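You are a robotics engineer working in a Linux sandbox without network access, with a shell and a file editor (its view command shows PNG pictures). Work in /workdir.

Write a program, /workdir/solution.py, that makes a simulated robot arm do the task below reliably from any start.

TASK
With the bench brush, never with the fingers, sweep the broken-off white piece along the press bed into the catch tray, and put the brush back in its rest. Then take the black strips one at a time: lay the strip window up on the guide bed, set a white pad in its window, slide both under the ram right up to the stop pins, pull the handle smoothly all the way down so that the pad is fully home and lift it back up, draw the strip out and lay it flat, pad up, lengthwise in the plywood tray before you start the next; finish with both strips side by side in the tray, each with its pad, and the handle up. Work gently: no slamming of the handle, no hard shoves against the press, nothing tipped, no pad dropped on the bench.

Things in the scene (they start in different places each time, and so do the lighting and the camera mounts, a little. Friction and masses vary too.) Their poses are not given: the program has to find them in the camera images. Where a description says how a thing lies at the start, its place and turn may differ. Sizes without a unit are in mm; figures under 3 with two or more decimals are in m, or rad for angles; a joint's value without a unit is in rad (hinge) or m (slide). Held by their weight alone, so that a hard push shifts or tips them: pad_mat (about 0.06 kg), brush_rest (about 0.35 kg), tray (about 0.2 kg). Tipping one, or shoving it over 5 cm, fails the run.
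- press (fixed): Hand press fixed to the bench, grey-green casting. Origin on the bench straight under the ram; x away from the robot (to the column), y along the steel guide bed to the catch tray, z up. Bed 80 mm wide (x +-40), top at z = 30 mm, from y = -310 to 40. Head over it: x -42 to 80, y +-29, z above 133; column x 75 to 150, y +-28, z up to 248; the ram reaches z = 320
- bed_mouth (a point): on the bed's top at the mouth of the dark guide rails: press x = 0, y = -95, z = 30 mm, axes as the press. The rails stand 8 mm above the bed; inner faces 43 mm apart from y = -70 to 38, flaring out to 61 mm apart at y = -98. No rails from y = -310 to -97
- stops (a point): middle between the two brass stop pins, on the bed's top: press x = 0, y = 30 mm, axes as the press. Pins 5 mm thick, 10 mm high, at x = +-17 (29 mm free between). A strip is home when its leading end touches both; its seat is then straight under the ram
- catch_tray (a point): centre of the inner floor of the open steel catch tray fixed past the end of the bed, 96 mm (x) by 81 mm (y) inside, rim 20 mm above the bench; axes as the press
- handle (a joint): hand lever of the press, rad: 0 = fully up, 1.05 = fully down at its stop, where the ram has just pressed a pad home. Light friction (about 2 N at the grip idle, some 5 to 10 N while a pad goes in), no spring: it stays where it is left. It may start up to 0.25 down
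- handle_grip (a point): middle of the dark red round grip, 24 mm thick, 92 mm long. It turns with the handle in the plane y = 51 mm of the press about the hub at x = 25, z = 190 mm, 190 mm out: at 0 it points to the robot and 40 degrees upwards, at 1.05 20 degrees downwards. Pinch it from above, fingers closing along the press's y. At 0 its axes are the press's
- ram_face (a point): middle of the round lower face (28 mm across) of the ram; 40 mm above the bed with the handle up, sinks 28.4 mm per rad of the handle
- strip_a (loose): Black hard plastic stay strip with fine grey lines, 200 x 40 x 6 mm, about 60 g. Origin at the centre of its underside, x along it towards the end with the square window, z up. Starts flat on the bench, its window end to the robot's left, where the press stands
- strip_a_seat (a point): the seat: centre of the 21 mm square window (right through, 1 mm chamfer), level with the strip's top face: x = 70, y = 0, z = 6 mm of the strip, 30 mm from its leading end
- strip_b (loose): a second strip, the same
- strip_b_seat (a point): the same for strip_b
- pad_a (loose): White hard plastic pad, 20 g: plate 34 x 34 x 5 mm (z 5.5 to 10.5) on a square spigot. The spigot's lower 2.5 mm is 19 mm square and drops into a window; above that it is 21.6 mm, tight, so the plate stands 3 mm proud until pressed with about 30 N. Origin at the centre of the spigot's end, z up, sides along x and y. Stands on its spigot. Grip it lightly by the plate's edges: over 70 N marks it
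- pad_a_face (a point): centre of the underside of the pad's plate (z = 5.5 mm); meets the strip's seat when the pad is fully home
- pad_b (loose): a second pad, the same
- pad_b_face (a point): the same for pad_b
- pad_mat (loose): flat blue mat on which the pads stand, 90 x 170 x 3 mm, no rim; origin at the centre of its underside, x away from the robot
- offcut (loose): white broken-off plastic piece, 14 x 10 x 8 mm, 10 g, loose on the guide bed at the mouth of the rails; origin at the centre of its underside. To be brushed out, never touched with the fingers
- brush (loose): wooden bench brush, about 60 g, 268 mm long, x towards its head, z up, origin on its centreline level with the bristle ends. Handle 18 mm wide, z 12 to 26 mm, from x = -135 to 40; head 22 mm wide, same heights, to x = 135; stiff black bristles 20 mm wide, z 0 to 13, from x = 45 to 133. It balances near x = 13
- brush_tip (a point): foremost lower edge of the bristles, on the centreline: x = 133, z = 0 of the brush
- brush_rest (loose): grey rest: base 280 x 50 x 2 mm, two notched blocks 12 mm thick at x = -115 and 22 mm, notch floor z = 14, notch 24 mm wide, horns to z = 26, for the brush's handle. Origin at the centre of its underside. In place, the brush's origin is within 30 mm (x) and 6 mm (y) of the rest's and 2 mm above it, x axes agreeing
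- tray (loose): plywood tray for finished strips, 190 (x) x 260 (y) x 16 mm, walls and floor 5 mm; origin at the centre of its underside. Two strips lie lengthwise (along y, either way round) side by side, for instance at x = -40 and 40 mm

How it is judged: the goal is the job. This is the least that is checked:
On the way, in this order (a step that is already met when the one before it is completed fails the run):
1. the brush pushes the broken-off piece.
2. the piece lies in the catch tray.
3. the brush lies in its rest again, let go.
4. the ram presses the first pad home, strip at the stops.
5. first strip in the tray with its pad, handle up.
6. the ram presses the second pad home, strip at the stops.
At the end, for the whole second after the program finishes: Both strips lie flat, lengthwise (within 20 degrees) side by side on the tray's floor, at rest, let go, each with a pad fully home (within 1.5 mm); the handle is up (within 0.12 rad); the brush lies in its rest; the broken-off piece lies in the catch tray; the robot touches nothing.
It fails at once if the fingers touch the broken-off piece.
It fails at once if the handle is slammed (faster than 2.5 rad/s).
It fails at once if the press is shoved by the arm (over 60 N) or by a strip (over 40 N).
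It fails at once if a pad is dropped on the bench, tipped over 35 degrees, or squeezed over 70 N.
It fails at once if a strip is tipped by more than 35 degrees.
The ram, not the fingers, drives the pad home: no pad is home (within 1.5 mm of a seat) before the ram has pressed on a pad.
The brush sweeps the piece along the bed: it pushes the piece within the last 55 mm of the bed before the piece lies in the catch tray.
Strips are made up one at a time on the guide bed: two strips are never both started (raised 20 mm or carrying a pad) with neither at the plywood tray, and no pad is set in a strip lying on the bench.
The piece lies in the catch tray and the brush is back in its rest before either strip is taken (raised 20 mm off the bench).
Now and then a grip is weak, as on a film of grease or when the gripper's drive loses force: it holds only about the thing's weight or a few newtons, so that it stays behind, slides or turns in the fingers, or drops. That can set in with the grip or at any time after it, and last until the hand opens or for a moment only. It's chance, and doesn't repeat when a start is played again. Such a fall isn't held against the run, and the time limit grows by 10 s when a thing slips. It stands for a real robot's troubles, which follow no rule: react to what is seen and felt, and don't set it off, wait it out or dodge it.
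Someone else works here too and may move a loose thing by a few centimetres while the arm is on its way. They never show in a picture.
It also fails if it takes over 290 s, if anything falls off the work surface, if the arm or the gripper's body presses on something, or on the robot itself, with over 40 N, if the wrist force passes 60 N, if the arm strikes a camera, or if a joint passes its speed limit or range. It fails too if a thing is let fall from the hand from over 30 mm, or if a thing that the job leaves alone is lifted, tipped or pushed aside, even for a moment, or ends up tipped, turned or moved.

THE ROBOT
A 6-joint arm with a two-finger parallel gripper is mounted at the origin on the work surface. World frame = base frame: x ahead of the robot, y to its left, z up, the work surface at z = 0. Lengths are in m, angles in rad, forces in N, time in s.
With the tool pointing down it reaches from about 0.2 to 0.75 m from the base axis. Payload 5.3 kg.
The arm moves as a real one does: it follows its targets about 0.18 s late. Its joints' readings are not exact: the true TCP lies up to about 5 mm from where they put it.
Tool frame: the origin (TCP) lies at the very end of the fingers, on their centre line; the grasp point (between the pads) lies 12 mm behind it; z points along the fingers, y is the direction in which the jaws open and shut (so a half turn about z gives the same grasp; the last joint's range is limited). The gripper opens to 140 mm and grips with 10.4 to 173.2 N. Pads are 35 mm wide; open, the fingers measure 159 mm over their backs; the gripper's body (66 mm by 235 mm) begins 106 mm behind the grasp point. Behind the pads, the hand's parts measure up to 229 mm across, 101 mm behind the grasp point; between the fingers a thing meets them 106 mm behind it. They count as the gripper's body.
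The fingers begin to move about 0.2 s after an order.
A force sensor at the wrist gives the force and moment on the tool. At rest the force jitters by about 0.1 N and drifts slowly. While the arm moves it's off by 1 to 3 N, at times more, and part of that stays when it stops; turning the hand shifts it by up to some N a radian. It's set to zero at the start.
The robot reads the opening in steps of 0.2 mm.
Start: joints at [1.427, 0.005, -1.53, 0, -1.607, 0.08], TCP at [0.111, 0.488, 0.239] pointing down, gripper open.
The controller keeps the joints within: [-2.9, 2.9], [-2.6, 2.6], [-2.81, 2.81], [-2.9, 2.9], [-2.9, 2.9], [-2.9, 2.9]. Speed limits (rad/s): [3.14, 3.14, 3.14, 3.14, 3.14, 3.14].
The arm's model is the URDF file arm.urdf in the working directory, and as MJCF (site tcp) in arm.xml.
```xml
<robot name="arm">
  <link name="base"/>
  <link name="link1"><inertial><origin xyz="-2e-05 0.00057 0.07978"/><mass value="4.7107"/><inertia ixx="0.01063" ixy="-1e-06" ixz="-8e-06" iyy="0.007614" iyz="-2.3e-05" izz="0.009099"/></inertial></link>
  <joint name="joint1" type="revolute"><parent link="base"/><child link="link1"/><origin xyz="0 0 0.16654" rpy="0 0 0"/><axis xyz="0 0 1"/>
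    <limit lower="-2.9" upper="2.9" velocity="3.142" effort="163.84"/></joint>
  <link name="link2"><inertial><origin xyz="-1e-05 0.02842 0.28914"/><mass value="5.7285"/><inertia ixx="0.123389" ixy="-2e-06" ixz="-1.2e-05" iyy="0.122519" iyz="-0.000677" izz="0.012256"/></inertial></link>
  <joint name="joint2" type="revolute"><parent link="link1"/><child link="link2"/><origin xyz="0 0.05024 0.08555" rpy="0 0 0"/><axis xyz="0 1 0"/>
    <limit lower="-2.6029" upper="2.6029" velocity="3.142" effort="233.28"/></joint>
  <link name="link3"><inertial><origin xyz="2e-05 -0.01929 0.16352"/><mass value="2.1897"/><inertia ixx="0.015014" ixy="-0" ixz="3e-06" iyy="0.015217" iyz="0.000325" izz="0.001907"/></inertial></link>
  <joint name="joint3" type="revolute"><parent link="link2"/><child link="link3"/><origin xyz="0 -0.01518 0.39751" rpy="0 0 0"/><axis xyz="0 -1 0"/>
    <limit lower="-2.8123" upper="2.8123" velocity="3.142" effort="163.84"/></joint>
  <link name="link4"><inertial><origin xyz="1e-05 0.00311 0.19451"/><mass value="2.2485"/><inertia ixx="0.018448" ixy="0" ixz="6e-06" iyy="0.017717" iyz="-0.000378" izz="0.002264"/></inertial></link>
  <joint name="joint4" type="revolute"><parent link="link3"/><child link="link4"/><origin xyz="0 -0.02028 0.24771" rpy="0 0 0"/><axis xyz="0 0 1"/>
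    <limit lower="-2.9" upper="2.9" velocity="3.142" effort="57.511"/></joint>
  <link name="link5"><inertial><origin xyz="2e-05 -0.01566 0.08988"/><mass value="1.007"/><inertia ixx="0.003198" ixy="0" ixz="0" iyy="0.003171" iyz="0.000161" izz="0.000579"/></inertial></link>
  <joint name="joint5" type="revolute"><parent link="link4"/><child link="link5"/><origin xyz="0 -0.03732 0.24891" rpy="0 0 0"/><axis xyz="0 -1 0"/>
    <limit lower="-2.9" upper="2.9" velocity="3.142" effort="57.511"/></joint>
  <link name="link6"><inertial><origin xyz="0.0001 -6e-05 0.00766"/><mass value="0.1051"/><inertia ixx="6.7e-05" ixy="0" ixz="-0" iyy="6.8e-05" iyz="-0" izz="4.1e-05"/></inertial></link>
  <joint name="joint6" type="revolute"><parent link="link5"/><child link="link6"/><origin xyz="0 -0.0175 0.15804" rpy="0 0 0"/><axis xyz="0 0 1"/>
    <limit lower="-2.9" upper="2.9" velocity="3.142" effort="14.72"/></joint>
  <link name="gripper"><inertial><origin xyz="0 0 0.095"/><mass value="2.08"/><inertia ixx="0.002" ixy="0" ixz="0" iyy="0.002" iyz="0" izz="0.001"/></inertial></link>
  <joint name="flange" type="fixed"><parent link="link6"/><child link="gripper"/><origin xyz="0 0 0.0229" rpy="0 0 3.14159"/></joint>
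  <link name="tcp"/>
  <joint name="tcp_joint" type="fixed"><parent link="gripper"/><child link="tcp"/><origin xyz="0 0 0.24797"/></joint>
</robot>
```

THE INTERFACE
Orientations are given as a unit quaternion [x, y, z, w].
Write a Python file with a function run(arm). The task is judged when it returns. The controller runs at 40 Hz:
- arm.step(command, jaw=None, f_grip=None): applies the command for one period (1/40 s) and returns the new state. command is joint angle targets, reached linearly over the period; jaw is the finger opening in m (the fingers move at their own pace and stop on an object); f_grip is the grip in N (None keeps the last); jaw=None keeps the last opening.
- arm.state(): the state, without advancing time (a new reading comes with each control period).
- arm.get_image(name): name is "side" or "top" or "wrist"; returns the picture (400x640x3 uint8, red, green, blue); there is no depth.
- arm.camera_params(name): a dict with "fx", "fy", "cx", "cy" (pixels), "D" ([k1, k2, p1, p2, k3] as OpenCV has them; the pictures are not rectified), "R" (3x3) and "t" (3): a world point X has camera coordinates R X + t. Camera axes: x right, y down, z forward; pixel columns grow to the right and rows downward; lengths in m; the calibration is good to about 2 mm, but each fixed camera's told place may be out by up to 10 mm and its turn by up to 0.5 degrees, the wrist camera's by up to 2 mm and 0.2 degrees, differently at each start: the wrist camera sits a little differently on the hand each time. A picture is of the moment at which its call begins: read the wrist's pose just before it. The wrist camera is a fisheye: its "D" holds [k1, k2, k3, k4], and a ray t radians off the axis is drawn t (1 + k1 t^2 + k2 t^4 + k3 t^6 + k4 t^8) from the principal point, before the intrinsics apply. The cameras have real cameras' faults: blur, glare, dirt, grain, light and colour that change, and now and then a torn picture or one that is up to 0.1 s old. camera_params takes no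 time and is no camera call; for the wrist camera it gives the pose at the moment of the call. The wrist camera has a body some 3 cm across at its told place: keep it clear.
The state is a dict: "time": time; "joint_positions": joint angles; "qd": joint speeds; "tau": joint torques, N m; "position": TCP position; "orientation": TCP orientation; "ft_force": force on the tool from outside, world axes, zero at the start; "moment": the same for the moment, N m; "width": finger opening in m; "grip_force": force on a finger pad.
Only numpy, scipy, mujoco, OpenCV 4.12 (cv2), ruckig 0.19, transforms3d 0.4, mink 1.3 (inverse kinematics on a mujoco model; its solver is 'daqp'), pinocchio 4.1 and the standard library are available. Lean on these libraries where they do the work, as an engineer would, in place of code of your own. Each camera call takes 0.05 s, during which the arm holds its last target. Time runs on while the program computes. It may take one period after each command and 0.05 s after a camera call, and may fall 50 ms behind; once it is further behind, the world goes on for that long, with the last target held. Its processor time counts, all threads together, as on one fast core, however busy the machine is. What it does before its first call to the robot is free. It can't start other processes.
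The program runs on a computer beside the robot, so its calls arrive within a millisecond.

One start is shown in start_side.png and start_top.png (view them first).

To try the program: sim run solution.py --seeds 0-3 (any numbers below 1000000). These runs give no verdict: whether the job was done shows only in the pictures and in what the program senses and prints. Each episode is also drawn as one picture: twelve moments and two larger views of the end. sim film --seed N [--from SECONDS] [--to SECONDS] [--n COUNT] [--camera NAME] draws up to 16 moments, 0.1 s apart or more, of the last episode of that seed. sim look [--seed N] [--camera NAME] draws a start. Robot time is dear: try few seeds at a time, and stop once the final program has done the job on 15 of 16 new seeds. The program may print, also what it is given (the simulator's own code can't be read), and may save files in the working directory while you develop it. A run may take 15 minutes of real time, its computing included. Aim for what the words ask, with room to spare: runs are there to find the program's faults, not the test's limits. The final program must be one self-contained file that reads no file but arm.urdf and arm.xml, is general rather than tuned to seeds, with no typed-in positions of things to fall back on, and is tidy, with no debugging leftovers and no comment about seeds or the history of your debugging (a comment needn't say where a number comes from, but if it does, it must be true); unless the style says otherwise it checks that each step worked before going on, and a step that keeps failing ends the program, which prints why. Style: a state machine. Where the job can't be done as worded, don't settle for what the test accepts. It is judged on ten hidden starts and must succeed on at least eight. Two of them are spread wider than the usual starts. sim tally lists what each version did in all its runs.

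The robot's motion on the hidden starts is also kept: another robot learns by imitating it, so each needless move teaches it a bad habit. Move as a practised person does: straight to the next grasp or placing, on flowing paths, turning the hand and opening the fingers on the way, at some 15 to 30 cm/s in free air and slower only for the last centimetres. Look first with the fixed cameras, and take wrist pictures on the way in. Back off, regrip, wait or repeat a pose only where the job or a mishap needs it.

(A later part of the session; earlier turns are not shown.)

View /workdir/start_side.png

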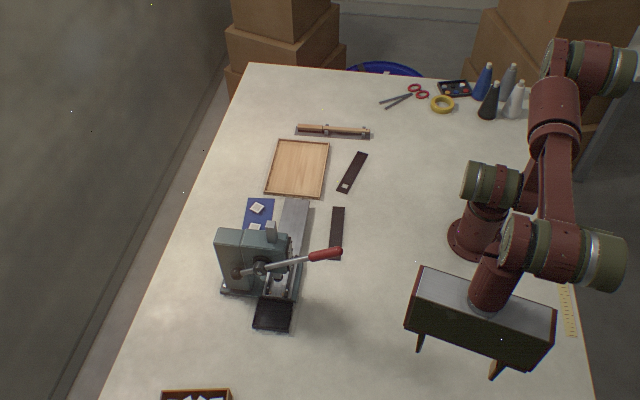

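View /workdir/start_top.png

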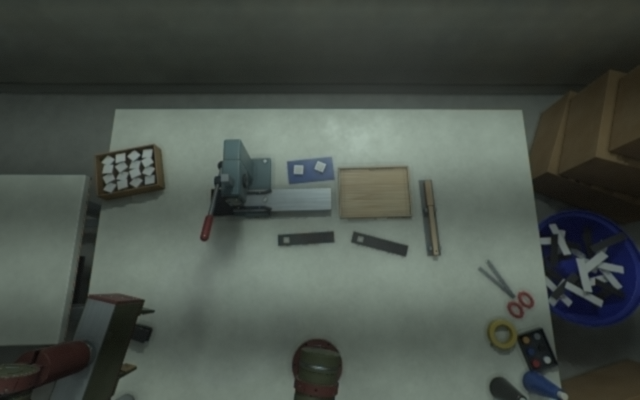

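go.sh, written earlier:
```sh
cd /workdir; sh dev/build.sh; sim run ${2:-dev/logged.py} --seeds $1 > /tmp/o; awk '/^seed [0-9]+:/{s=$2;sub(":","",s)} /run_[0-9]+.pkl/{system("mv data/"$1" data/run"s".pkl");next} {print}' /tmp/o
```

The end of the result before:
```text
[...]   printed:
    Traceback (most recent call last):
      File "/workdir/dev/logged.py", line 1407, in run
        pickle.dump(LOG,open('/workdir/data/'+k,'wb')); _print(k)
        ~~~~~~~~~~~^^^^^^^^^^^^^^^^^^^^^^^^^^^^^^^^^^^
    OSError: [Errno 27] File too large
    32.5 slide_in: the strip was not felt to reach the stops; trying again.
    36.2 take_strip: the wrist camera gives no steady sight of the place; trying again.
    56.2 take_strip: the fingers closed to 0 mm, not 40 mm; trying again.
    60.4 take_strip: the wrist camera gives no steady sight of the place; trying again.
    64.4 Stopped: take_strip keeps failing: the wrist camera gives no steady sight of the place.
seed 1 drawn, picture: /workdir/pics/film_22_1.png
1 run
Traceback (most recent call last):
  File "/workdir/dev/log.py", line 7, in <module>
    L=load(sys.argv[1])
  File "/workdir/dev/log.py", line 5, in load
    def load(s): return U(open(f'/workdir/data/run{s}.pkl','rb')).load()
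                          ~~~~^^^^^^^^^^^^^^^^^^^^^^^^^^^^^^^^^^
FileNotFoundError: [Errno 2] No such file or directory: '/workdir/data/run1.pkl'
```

```bash
cd /workdir; ls -la data/run_*; rm data/run_*; sed -i "s/for v in LOG\['views'\]: v\['fits'\]=\(.*\)/for v in LOG['views']: v['fits']=\1; v['img']=cv2.imencode('.jpg',v['img'][...,::-1],[1,96]+[cv2.IMWRITE_JPEG_SAMPLING_FACTOR,0x111111])[1]; v['clear']=cv2.imencode('.png',v['clear'])[1]/" dev/p4_log.py
sed -i "s/^def load(s): .*/def load(s):\n    import cv2\n    L=U(open(f'\/workdir\/data\/run{s}.pkl','rb')).load()\n    for v in L['views']: v['img']=cv2.imdecode(v['img'],1)[...,::-1].copy(); v['clear']=cv2.imdecode(v['clear'],0)\n    return L/" dev/log.py; sh dev/go.sh 1; ls -la data/run*; python dev/log.py 1
```

```text
-rw-r--r-- 1 agent agent 67108864 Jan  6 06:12 data/run_1799215966741435725.pkl
seed 1: ran (50.61 s, 0.93 s of it while the program computed)
  peaks (forces smoothed over 0.04 s; joint_speed as a share of its limit): {'wrist_N': 21.54, 'joint_speed': 0.37}
  printed:
    31.2 take_strip: the wrist camera gives no steady sight of the place; trying again.
    38.2 slide_in: the strip was not felt to reach the stops; trying again.
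    41.5 take_strip: the wrist camera gives no steady sight of the place; trying again.
    45.4 take_strip: the wrist camera gives no steady sight of the place; trying again.
    49.1 Stopped: take_strip keeps failing: the wrist camera gives no steady sight of the place.
seed 1 drawn, picture: /workdir/pics/film_23_1.png
1 run
-rw-r--r-- 1 agent agent 6901758 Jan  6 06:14 data/run1.pkl
  0.00 == survey
  0.00   view 0 ('top', 3)
  0.00   view 1 ('side', 3)
  0.51   view 2 ()
  0.56   view 3 ()
  0.61   view 4 ()
  0.61     fix (-0.5 0.5 -0.2 y0.00 p0.00)
  0.61 == take_brush
  4.06   view 5 ()
  4.06     find REST ('(467.0 -350.9 0.0 y1.44 p-0.00)', 's0.75 v0.72')
  4.06     find BRUSH ('(469.5 -349.7 2.0 y1.27 p-0.00)', 's0.86 v0.65')
  4.38   view 6 ()
  4.38     find REST ('(467.0 -350.5 0.0 y1.76 p-0.00)', 's0.94 v0.58')
  4.38     find BRUSH ('(469.6 -350.1 2.0 y2.01 p-0.00)', 's0.89 v0.70')
  4.53   view 7 ()
  4.53     find REST ('(467.0 -350.4 0.0 y1.82 p-0.00)', 's0.94 v0.58')
  4.53     find BRUSH ('(469.5 -349.8 2.0 y1.63 p-0.00)', 's1.00 v0.68')
  5.46     held (8.3 0.0 -13.3 y0.00 p17.77) w 18.0
  5.46 == sweep
  6.28   view 8 ()
  6.28     grip True (9.5 0.0 -13.7 y0.00 p17.77) [('(1.4 0.9 -0.4 y-0.00 p18.50)', '0.73'), ('(6.6 0.1 -2.9 y-0.00 p22.26)', '0.78')]
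  6.78   view 9 ()
  6.78     grip True (9.5 0.0 -13.7 y0.00 p17.77) [('(0.1 0.1 -0.0 y0.00 p18.34)', '0.61'), ('(3.3 -0.3 -1.4 y0.00 p22.85)', '0.73'), ('(-0.0 -0.7 0.0 y0.00 p28.74)', '0.58'), ('(2.2 0.0 -0.5 y0.00 p11.74)', '0.46')]
  7.28   view 10 ()
  7.28     grip True (9.4 0.0 -13.6 y0.00 p17.77) [('(0.0 0.7 -0.0 y0.00 p18.80)', '0.86')]
  7.91   view 11 ()
  7.91     grip True (10.6 0.0 -14.0 y0.00 p17.77) [('(1.2 0.4 -0.4 y0.00 p17.77)', '0.77')]
  7.91     press True (522.0 357.2 0.0 y2.47 p-0.00) s0.76 v0.92
  7.91     spots 1.57
  7.91     piece [ -2. -74.]
  8.13   view 12 ()
  8.13     grip True (9.7 0.0 -13.7 y0.00 p17.77) [('(-0.9 0.5 0.3 y0.00 p18.15)', '0.95')]
  8.13     press True (523.2 352.7 0.0 y2.35 p-0.00) s0.80 v0.89
  8.13     spots 1.40
  8.13     piece [ -2. -71.]
  8.31   view 13 ()
  8.31     grip True (9.4 0.0 -13.7 y0.00 p17.77) [('(-0.2 0.5 0.1 y-0.00 p17.95)', '0.88')]
  8.31     press True (523.4 352.7 0.0 y2.29 p-0.00) s0.82 v0.88
  8.31     spots 1.24
  8.31     piece [ -1. -72.]
  8.98     feel True (533.1 96.8 40.1 y92.33 p-17.78)
  8.98     high 0.01
 11.73   view 14 ('side',)
 11.73     spots 0.50
 11.73 == return_brush
 12.23   view 15 ()
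 12.23     grip True (11.4 0.0 -14.3 y0.00 p17.77) [('(1.9 0.4 -0.6 y-0.00 p17.25)', '0.89')]
 12.73   view 16 ()
 12.73     grip True (11.3 0.0 -14.2 y0.00 p17.77) [('(-0.1 0.3 0.0 y-0.00 p18.18)', '0.80')]
 13.23   view 17 ()
 13.23     grip True (11.3 0.0 -14.2 y0.00 p17.77) [('(0.0 -0.4 -0.0 y0.00 p17.86)', '0.69'), ('(-0.0 -0.7 0.0 y0.00 p23.10)', '0.63'), ('(-0.0 -0.9 0.0 y-0.00 p28.77)', '0.54'), ('(-0.0 -0.1 0.0 y0.00 p12.26)', '0.37')]
 13.83   view 18 ()
 13.83     grip True (11.0 0.0 -14.1 y0.00 p17.77) [('(-0.3 0.3 0.1 y0.00 p17.78)', '0.93')]
 13.83     find REST ('(466.0 -347.0 0.0 y1.22 p-0.00)', 's0.97 v0.39')
 14.01   view 19 ()
 14.01     grip True (10.9 0.0 -14.1 y0.00 p17.77) [('(-0.1 0.4 0.0 y0.00 p17.68)', '0.84')]
 14.01     find REST ('(466.7 -348.2 0.0 y1.34 p-0.00)', 's1.00 v0.47')
 14.61     feel True (451.0 -349.7 12.3 y1.37 p-17.67)
 14.61     high 0.17
 14.86   view 20 ()
 14.86     find REST ('(466.4 -348.1 0.0 y1.50 p-0.00)', 's0.94 v0.58')
 14.86     find BRUSH ('(463.0 -348.2 2.0 y1.20 p-0.00)', 's1.00 v0.58')
 14.86 == next_strip
 14.86 == take_strip
 16.63   view 21 ()
 16.63     find STRIP ('(398.6 -205.4 0.0 y90.35 p-0.00)', 's0.94 v0.87')
 16.83   view 22 ()
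 16.83     find STRIP ('(398.4 -205.6 0.0 y90.25 p-0.00)', 's1.00 v0.82')
 18.38     feel True (398.5 -205.6 -1.8 y90.25 p0.00)
 18.38     floor -1.84
 18.86     held (0.2 0.0 0.0 y0.00 p-0.03) w 39.6
 18.86 == lay_strip
 19.68   view 23 ()
 19.68     grip True (0.2 0.0 0.0 y0.00 p-0.03) [('(-0.0 0.5 -0.0 y0.00 p0.24)', '0.92')]
 20.18   view 24 ()
 20.18     grip True (0.2 0.0 0.0 y0.00 p-0.03) [('(-0.0 0.5 -0.0 y0.00 p0.25)', '0.85')]
 20.96   view 25 ()
 20.96     grip True (0.4 0.0 0.0 y0.00 p-0.03) [('(0.3 0.5 0.0 y0.00 p-0.23)', '0.80')]
 20.96     press False (524.5 354.3 -1.8 y2.98 p-0.00) s0.28 v0.75
 21.13   view 26 ()
 21.13     grip True (0.4 0.0 0.0 y0.00 p-0.03) [('(0.0 0.4 0.0 y0.00 p-0.27)', '0.62'), ('(0.8 0.5 -0.1 y-0.00 p5.65)', '0.54'), ('(2.6 0.6 -0.5 y-0.00 p11.21)', '0.54'), ('(0.2 0.4 0.0 y0.00 p-5.58)', '0.64')]
 21.13     press True (523.3 352.6 -1.8 y2.09 p-0.00) s0.69 v0.78
 21.21   view 27 ()
 21.21     grip True (0.4 0.0 0.0 y0.00 p-0.03) [('(-0.1 0.4 -0.0 y-0.00 p-0.27)', '0.65'), ('(0.7 0.5 -0.1 y-0.00 p5.58)', '0.51'), ('(2.5 0.6 -0.5 y-0.00 p11.24)', '0.54'), ('(0.1 0.3 0.0 y-0.00 p-5.53)', '0.68')]
 21.21     press True (523.0 352.0 -1.8 y2.22 p-0.00) s0.72 v0.78
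 21.86     feel True (531.9 137.8 28.1 y92.24 p0.02)
 21.86     high -0.04
 21.86     floor -1.88
 22.11   view 28 ()
 22.11     find STRIP NONE ['0.66/0.66', '0.67/0.66', '0.32/0.57', '0.32/0.57']
 22.26   view 29 ()
 22.26     find STRIP ('(532.3 138.1 28.1 y90.59 p-0.00)', 's0.70 v0.69')
 22.26 == take_pad
 23.43   view 30 ()
 23.43     find MAT ('(713.3 -1.6 -1.9 y2.50 p-0.00)', 's0.77 v0.50')
 23.43     find PAD ('(714.0 43.3 1.1 y-17.83 p-0.00)', 's1.00 v1.00')
 23.66   view 31 ()
 23.66     find MAT ('(712.8 -1.1 -1.9 y2.98 p-0.00)', 's1.00 v0.36')
 23.66     find PAD ('(714.1 43.3 1.1 y-16.60 p-0.00)', 's1.00 v1.00')
 23.83   view 32 ()
 23.83     find MAT ('(712.8 -1.0 -1.9 y2.74 p-0.00)', 's1.00 v0.34')
 23.83     find PAD ('(714.0 43.2 1.1 y-16.84 p-0.00)', 's1.00 v1.00')
 24.76     held (0.2 0.0 -5.0 y0.00 p-0.04) w 33.7
 24.76 == set_pad
 25.56   view 33 ()
 25.56     grip True (0.3 0.0 -5.0 y0.00 p-0.04) [('(0.0 0.0 0.0 y-0.00 p-0.04)', '0.86')]
 26.31   view 34 ()
 26.31     grip True (0.3 0.0 -5.0 y0.00 p-0.04) [('(0.0 0.0 0.0 y-0.00 p-0.04)', '1.00')]
 26.31     nose True (531.0 207.9 28.1 y90.80 p-0.00) 0.78
 26.48   view 35 ()
 26.48     grip True (0.2 0.0 -5.0 y0.00 p-0.04) [('(-0.0 0.0 -0.0 y0.00 p-0.04)', '1.00')]
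 26.48     nose True (529.2 209.7 28.1 y91.01 p-0.00) 0.81
 26.66   view 36 ()
 26.66     grip True (0.3 0.0 -5.0 y0.00 p-0.04) [('(0.0 0.0 0.0 y-0.00 p-0.04)', '1.00')]
 26.66     nose True (527.9 207.8 28.1 y91.27 p-0.00) 0.85
 26.83   view 37 ()
 26.83     grip True (0.3 0.0 -5.0 y0.00 p-0.04) [('(0.0 0.0 0.0 y-0.00 p-0.04)', '1.00')]
 26.83     nose True (527.9 207.8 28.1 y91.47 p-0.00) 0.87
 27.51     feel True (528.4 208.8 38.9 y91.55 p-0.05)
 27.51     high 2.33
 27.76   view 38 ()
 27.76     press True (522.1 353.2 -1.9 y2.33 p-0.00) s0.68 v0.67
 27.76     nose True (528.0 207.8 28.1 y91.55 p-0.00) 0.84
 27.76     find PAD ('(528.2 207.0 31.6 y90.11 p-0.00)', 's0.77 v1.00')
 27.76 == take_strip
 28.51   view 39 ()
 28.51     find PADDED_STRIP ('(533.9 89.8 28.1 y92.18 p-0.00)', 's0.82 v0.56')
 29.03   view 40 ()
 29.03     find PADDED_STRIP ('(532.6 135.0 28.1 y92.30 p-0.00)', 's0.89 v0.77')
 29.56   view 41 ()
 29.56     find PADDED_STRIP ('(534.1 94.0 28.1 y92.14 p-0.00)', 's0.79 v0.72')
 30.06   view 42 ()
 30.06     find PADDED_STRIP ('(532.5 138.7 28.1 y92.23 p-0.00)', 's0.89 v0.77')
 30.56   view 43 ()
 30.56     find PADDED_STRIP ('(535.0 138.7 28.1 y90.28 p-0.00)', 's0.70 v1.00')
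 30.78   view 44 ()
 30.78     find PADDED_STRIP ('(532.2 138.3 28.1 y92.27 p-0.00)', 's0.97 v1.00')
 31.01   view 45 ()
 31.01     find PADDED_STRIP ('(535.0 138.5 28.1 y90.38 p-0.00)', 's0.72 v1.00')
 31.23   view 46 ()
 31.23     find PADDED_STRIP ('(532.2 138.4 28.1 y92.25 p-0.00)', 's0.96 v1.00')
 31.23 ** take_strip: the wrist camera gives no steady sight of the place; trying again.
 31.23 == recover
 32.63   view 47 ()
 32.63     find PADDED_STRIP ('(533.0 138.7 28.1 y92.33 p-0.00)', 's0.80 v1.00')
 32.63     find PADDED_STRIP ('(533.2 134.1 28.1 y92.31 p-0.00)', 's0.74 v1.00')
 32.63     find PADDED_STRIP ('(533.0 138.7 28.1 y92.32 p-0.00)', 's0.80 v1.00')
 32.63 == take_strip
 33.16   view 48 ()
 33.16     find PADDED_STRIP ('(532.5 139.0 28.1 y92.33 p-0.00)', 's0.95 v1.00')
 33.31   view 49 ()
 33.31     find PADDED_STRIP ('(532.0 144.7 28.1 y92.36 p-0.00)', 's0.82 v1.00')
 33.53   view 50 ()
 33.53     find PADDED_STRIP ('(534.0 93.0 28.1 y92.27 p-0.00)', 's0.79 v0.69')
 34.08   view 51 ()
 34.08     find PADDED_STRIP ('(532.4 138.5 28.1 y92.23 p-0.00)', 's0.86 v0.77')
 34.61   view 52 ()
 34.61     find PADDED_STRIP ('(532.1 138.7 28.1 y92.34 p-0.00)', 's0.82 v1.00')
 35.06     feel False (538.2 64.3 34.5 y92.35 p-0.04)
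 35.43     held (74.9 0.0 -2.1 y0.00 p-0.02) w 39.6
 35.43 == slide_in
 37.91     feel False (529.2 211.0 29.7 y92.18 p-0.06)
 38.16 ** slide_in: the strip was not felt to reach the stops; trying again.
 38.16 == take_strip
 38.31   view 53 ()
 38.31     find PADDED_STRIP ('(527.7 240.4 28.1 y92.20 p-0.00)', 's0.84 v0.64')
 38.83   view 54 ()
 38.83     find PADDED_STRIP ('(526.2 285.7 28.1 y92.27 p-0.00)', 's0.86 v0.77')
 39.36   view 55 ()
 39.36     find PADDED_STRIP ('(527.7 241.1 28.1 y92.10 p-0.00)', 's0.73 v0.72')
 39.86   view 56 ()
 39.86     find PADDED_STRIP ('(525.9 285.9 28.1 y92.48 p-0.00)', 's0.90 v0.77')
 40.36   view 57 ()
 40.36     find PADDED_STRIP ('(527.8 241.2 28.1 y92.16 p-0.00)', 's0.74 v0.72')
 40.86   view 58 ()
 40.86     find PADDED_STRIP NONE ['0.53/1.00', '0.52/1.00', '0.67/0.77', '0.63/0.77']
 41.03   view 59 ()
 41.03     find PADDED_STRIP ('(526.0 285.5 28.1 y92.38 p-0.00)', 's0.85 v0.77')
 41.53   view 60 ()
 41.53     find PADDED_STRIP ('(527.8 241.0 28.1 y92.12 p-0.00)', 's0.75 v0.72')
 41.53 ** take_strip: the wrist camera gives no steady sight of the place; trying again.
 41.53 == recover
 42.93   view 61 ()
 42.93     find PADDED_STRIP NONE ['0.53/1.00', '0.53/1.00', '0.54/1.00', '0.52/1.00']
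 42.93     find PADDED_STRIP NONE ['0.51/1.00', '0.51/1.00', '0.52/1.00', '0.52/1.00']
 42.93     find PADDED_STRIP NONE ['0.48/1.00', '0.48/1.00', '0.37/1.00', '0.46/1.00']
 43.07   view 62 ()
 43.07     find PADDED_STRIP NONE ['0.57/1.00', '0.56/1.00', '0.60/1.00', '0.59/1.00']
 43.07     find PADDED_STRIP NONE ['0.51/1.00', '0.51/1.00', '0.50/1.00', '0.52/1.00']
 43.07     find PADDED_STRIP NONE ['0.51/1.00', '0.51/1.00', '0.49/1.00', '0.49/1.00']
 43.07   view 63 ('top',)
 43.07     find PADDED_STRIP ('(411.0 156.3 4.1 y90.95 p-0.00)', 's0.73 v1.00')
 43.07     find PADDED_STRIP ('(411.0 156.4 4.1 y90.94 p-0.00)', 's0.73 v1.00')
 43.07     find PADDED_STRIP ('(411.0 156.4 4.1 y90.93 p-0.00)', 's0.73 v1.00')
 43.07 == take_strip
 44.01   view 64 ()
 44.01     find PADDED_STRIP NONE ['0.46/1.00', '0.44/1.00', '0.46/1.00', '0.45/1.00']
 44.18   view 65 ()
 44.18     find PADDED_STRIP NONE ['0.53/1.00', '0.53/1.00', '0.61/1.00', '0.60/1.00']
 44.36   view 66 ()
 44.36     find PADDED_STRIP NONE ['0.54/1.00', '0.54/1.00', '0.67/1.00', '0.63/1.00']
 44.53   view 67 ()
 44.53     find PADDED_STRIP NONE ['0.48/1.00', '0.47/1.00', '0.60/1.00', '0.62/1.00']
 44.71   view 68 ()
 44.71     find PADDED_STRIP NONE ['0.53/1.00', '0.53/1.00', '0.66/1.00', '0.66/1.00']
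 44.88   view 69 ()
 44.88     find PADDED_STRIP NONE ['0.51/1.00', '0.51/1.00', '0.66/1.00', '0.66/1.00']
 45.06   view 70 ()
 45.06     find PADDED_STRIP NONE ['0.51/1.00', '0.50/1.00', '0.67/1.00', '0.67/1.00']
 45.23   view 71 ()
 45.23     find PADDED_STRIP NONE ['0.53/1.00', '0.53/1.00', '0.66/1.00', '0.66/1.00']
 45.38 ** take_strip: the wrist camera gives no steady sight of the place; trying again.
 45.38 == recover
 46.73   view 72 ()
 46.73     find PADDED_STRIP NONE ['0.58/1.00', '0.58/1.00', '0.59/1.00', '0.59/1.00']
 46.73     find PADDED_STRIP NONE ['0.62/1.00', '0.62/1.00', '0.58/1.00', '0.59/1.00']
 46.73     find PADDED_STRIP NONE ['0.58/1.00', '0.57/1.00', '0.62/1.00', '0.62/1.00']
 46.87   view 73 ()
 46.87     find PADDED_STRIP NONE ['0.61/1.00', '0.61/1.00', '0.59/1.00', '0.59/1.00']
 46.87     find PADDED_STRIP NONE ['0.61/1.00', '0.61/1.00', '0.61/1.00', '0.61/1.00']
 46.87     find PADDED_STRIP NONE ['0.62/1.00', '0.61/1.00', '0.62/1.00', '0.61/1.00']
 46.87   view 74 ('top',)
 46.87     find PADDED_STRIP ('(479.7 97.5 -1.9 y101.59 p-0.00)', 's0.73 v1.00')
 46.87     find PADDED_STRIP ('(477.7 184.7 17.6 y104.31 p11.03)', 's0.78 v1.00')
 46.87     find PADDED_STRIP ('(490.8 127.7 28.1 y95.15 p-0.00)', 's0.79 v1.00')
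 46.87 == take_strip
 47.75   view 75 ()
 47.75     find PADDED_STRIP NONE ['0.44/1.00', '0.44/1.00', '0.22/1.00', '0.23/1.00']
 47.92   view 76 ()
 47.92     find PADDED_STRIP NONE ['0.25/1.00', '0.26/1.00', '0.16/0.95', '0.16/0.95']
 48.10   view 77 ()
 48.10     find PADDED_STRIP NONE ['0.16/0.88', '0.19/0.87', '0.21/1.00', '0.21/1.00']
 48.27   view 78 ()
 48.27     find PADDED_STRIP NONE ['0.20/0.88', '0.20/0.88', '0.21/1.00', '0.23/1.00']
 48.45   view 79 ()
 48.45     find PADDED_STRIP NONE ['0.22/0.85', '0.18/0.85', '0.22/1.00', '0.22/1.00']
 48.62   view 80 ()
 48.62     find PADDED_STRIP NONE ['0.15/0.85', '0.20/0.85', '0.25/1.00', '0.26/1.00']
 48.80   view 81 ()
 48.80     find PADDED_STRIP NONE ['0.13/0.88', '0.17/0.88', '0.19/1.00', '0.19/1.00']
 48.98   view 82 ()
 48.98     find PADDED_STRIP NONE ['0.17/0.88', '0.19/0.88', '0.19/1.00', '0.15/1.00']
 49.12 ** Stopped: take_strip keeps failing: the wrist camera gives no steady sight of the place.
```

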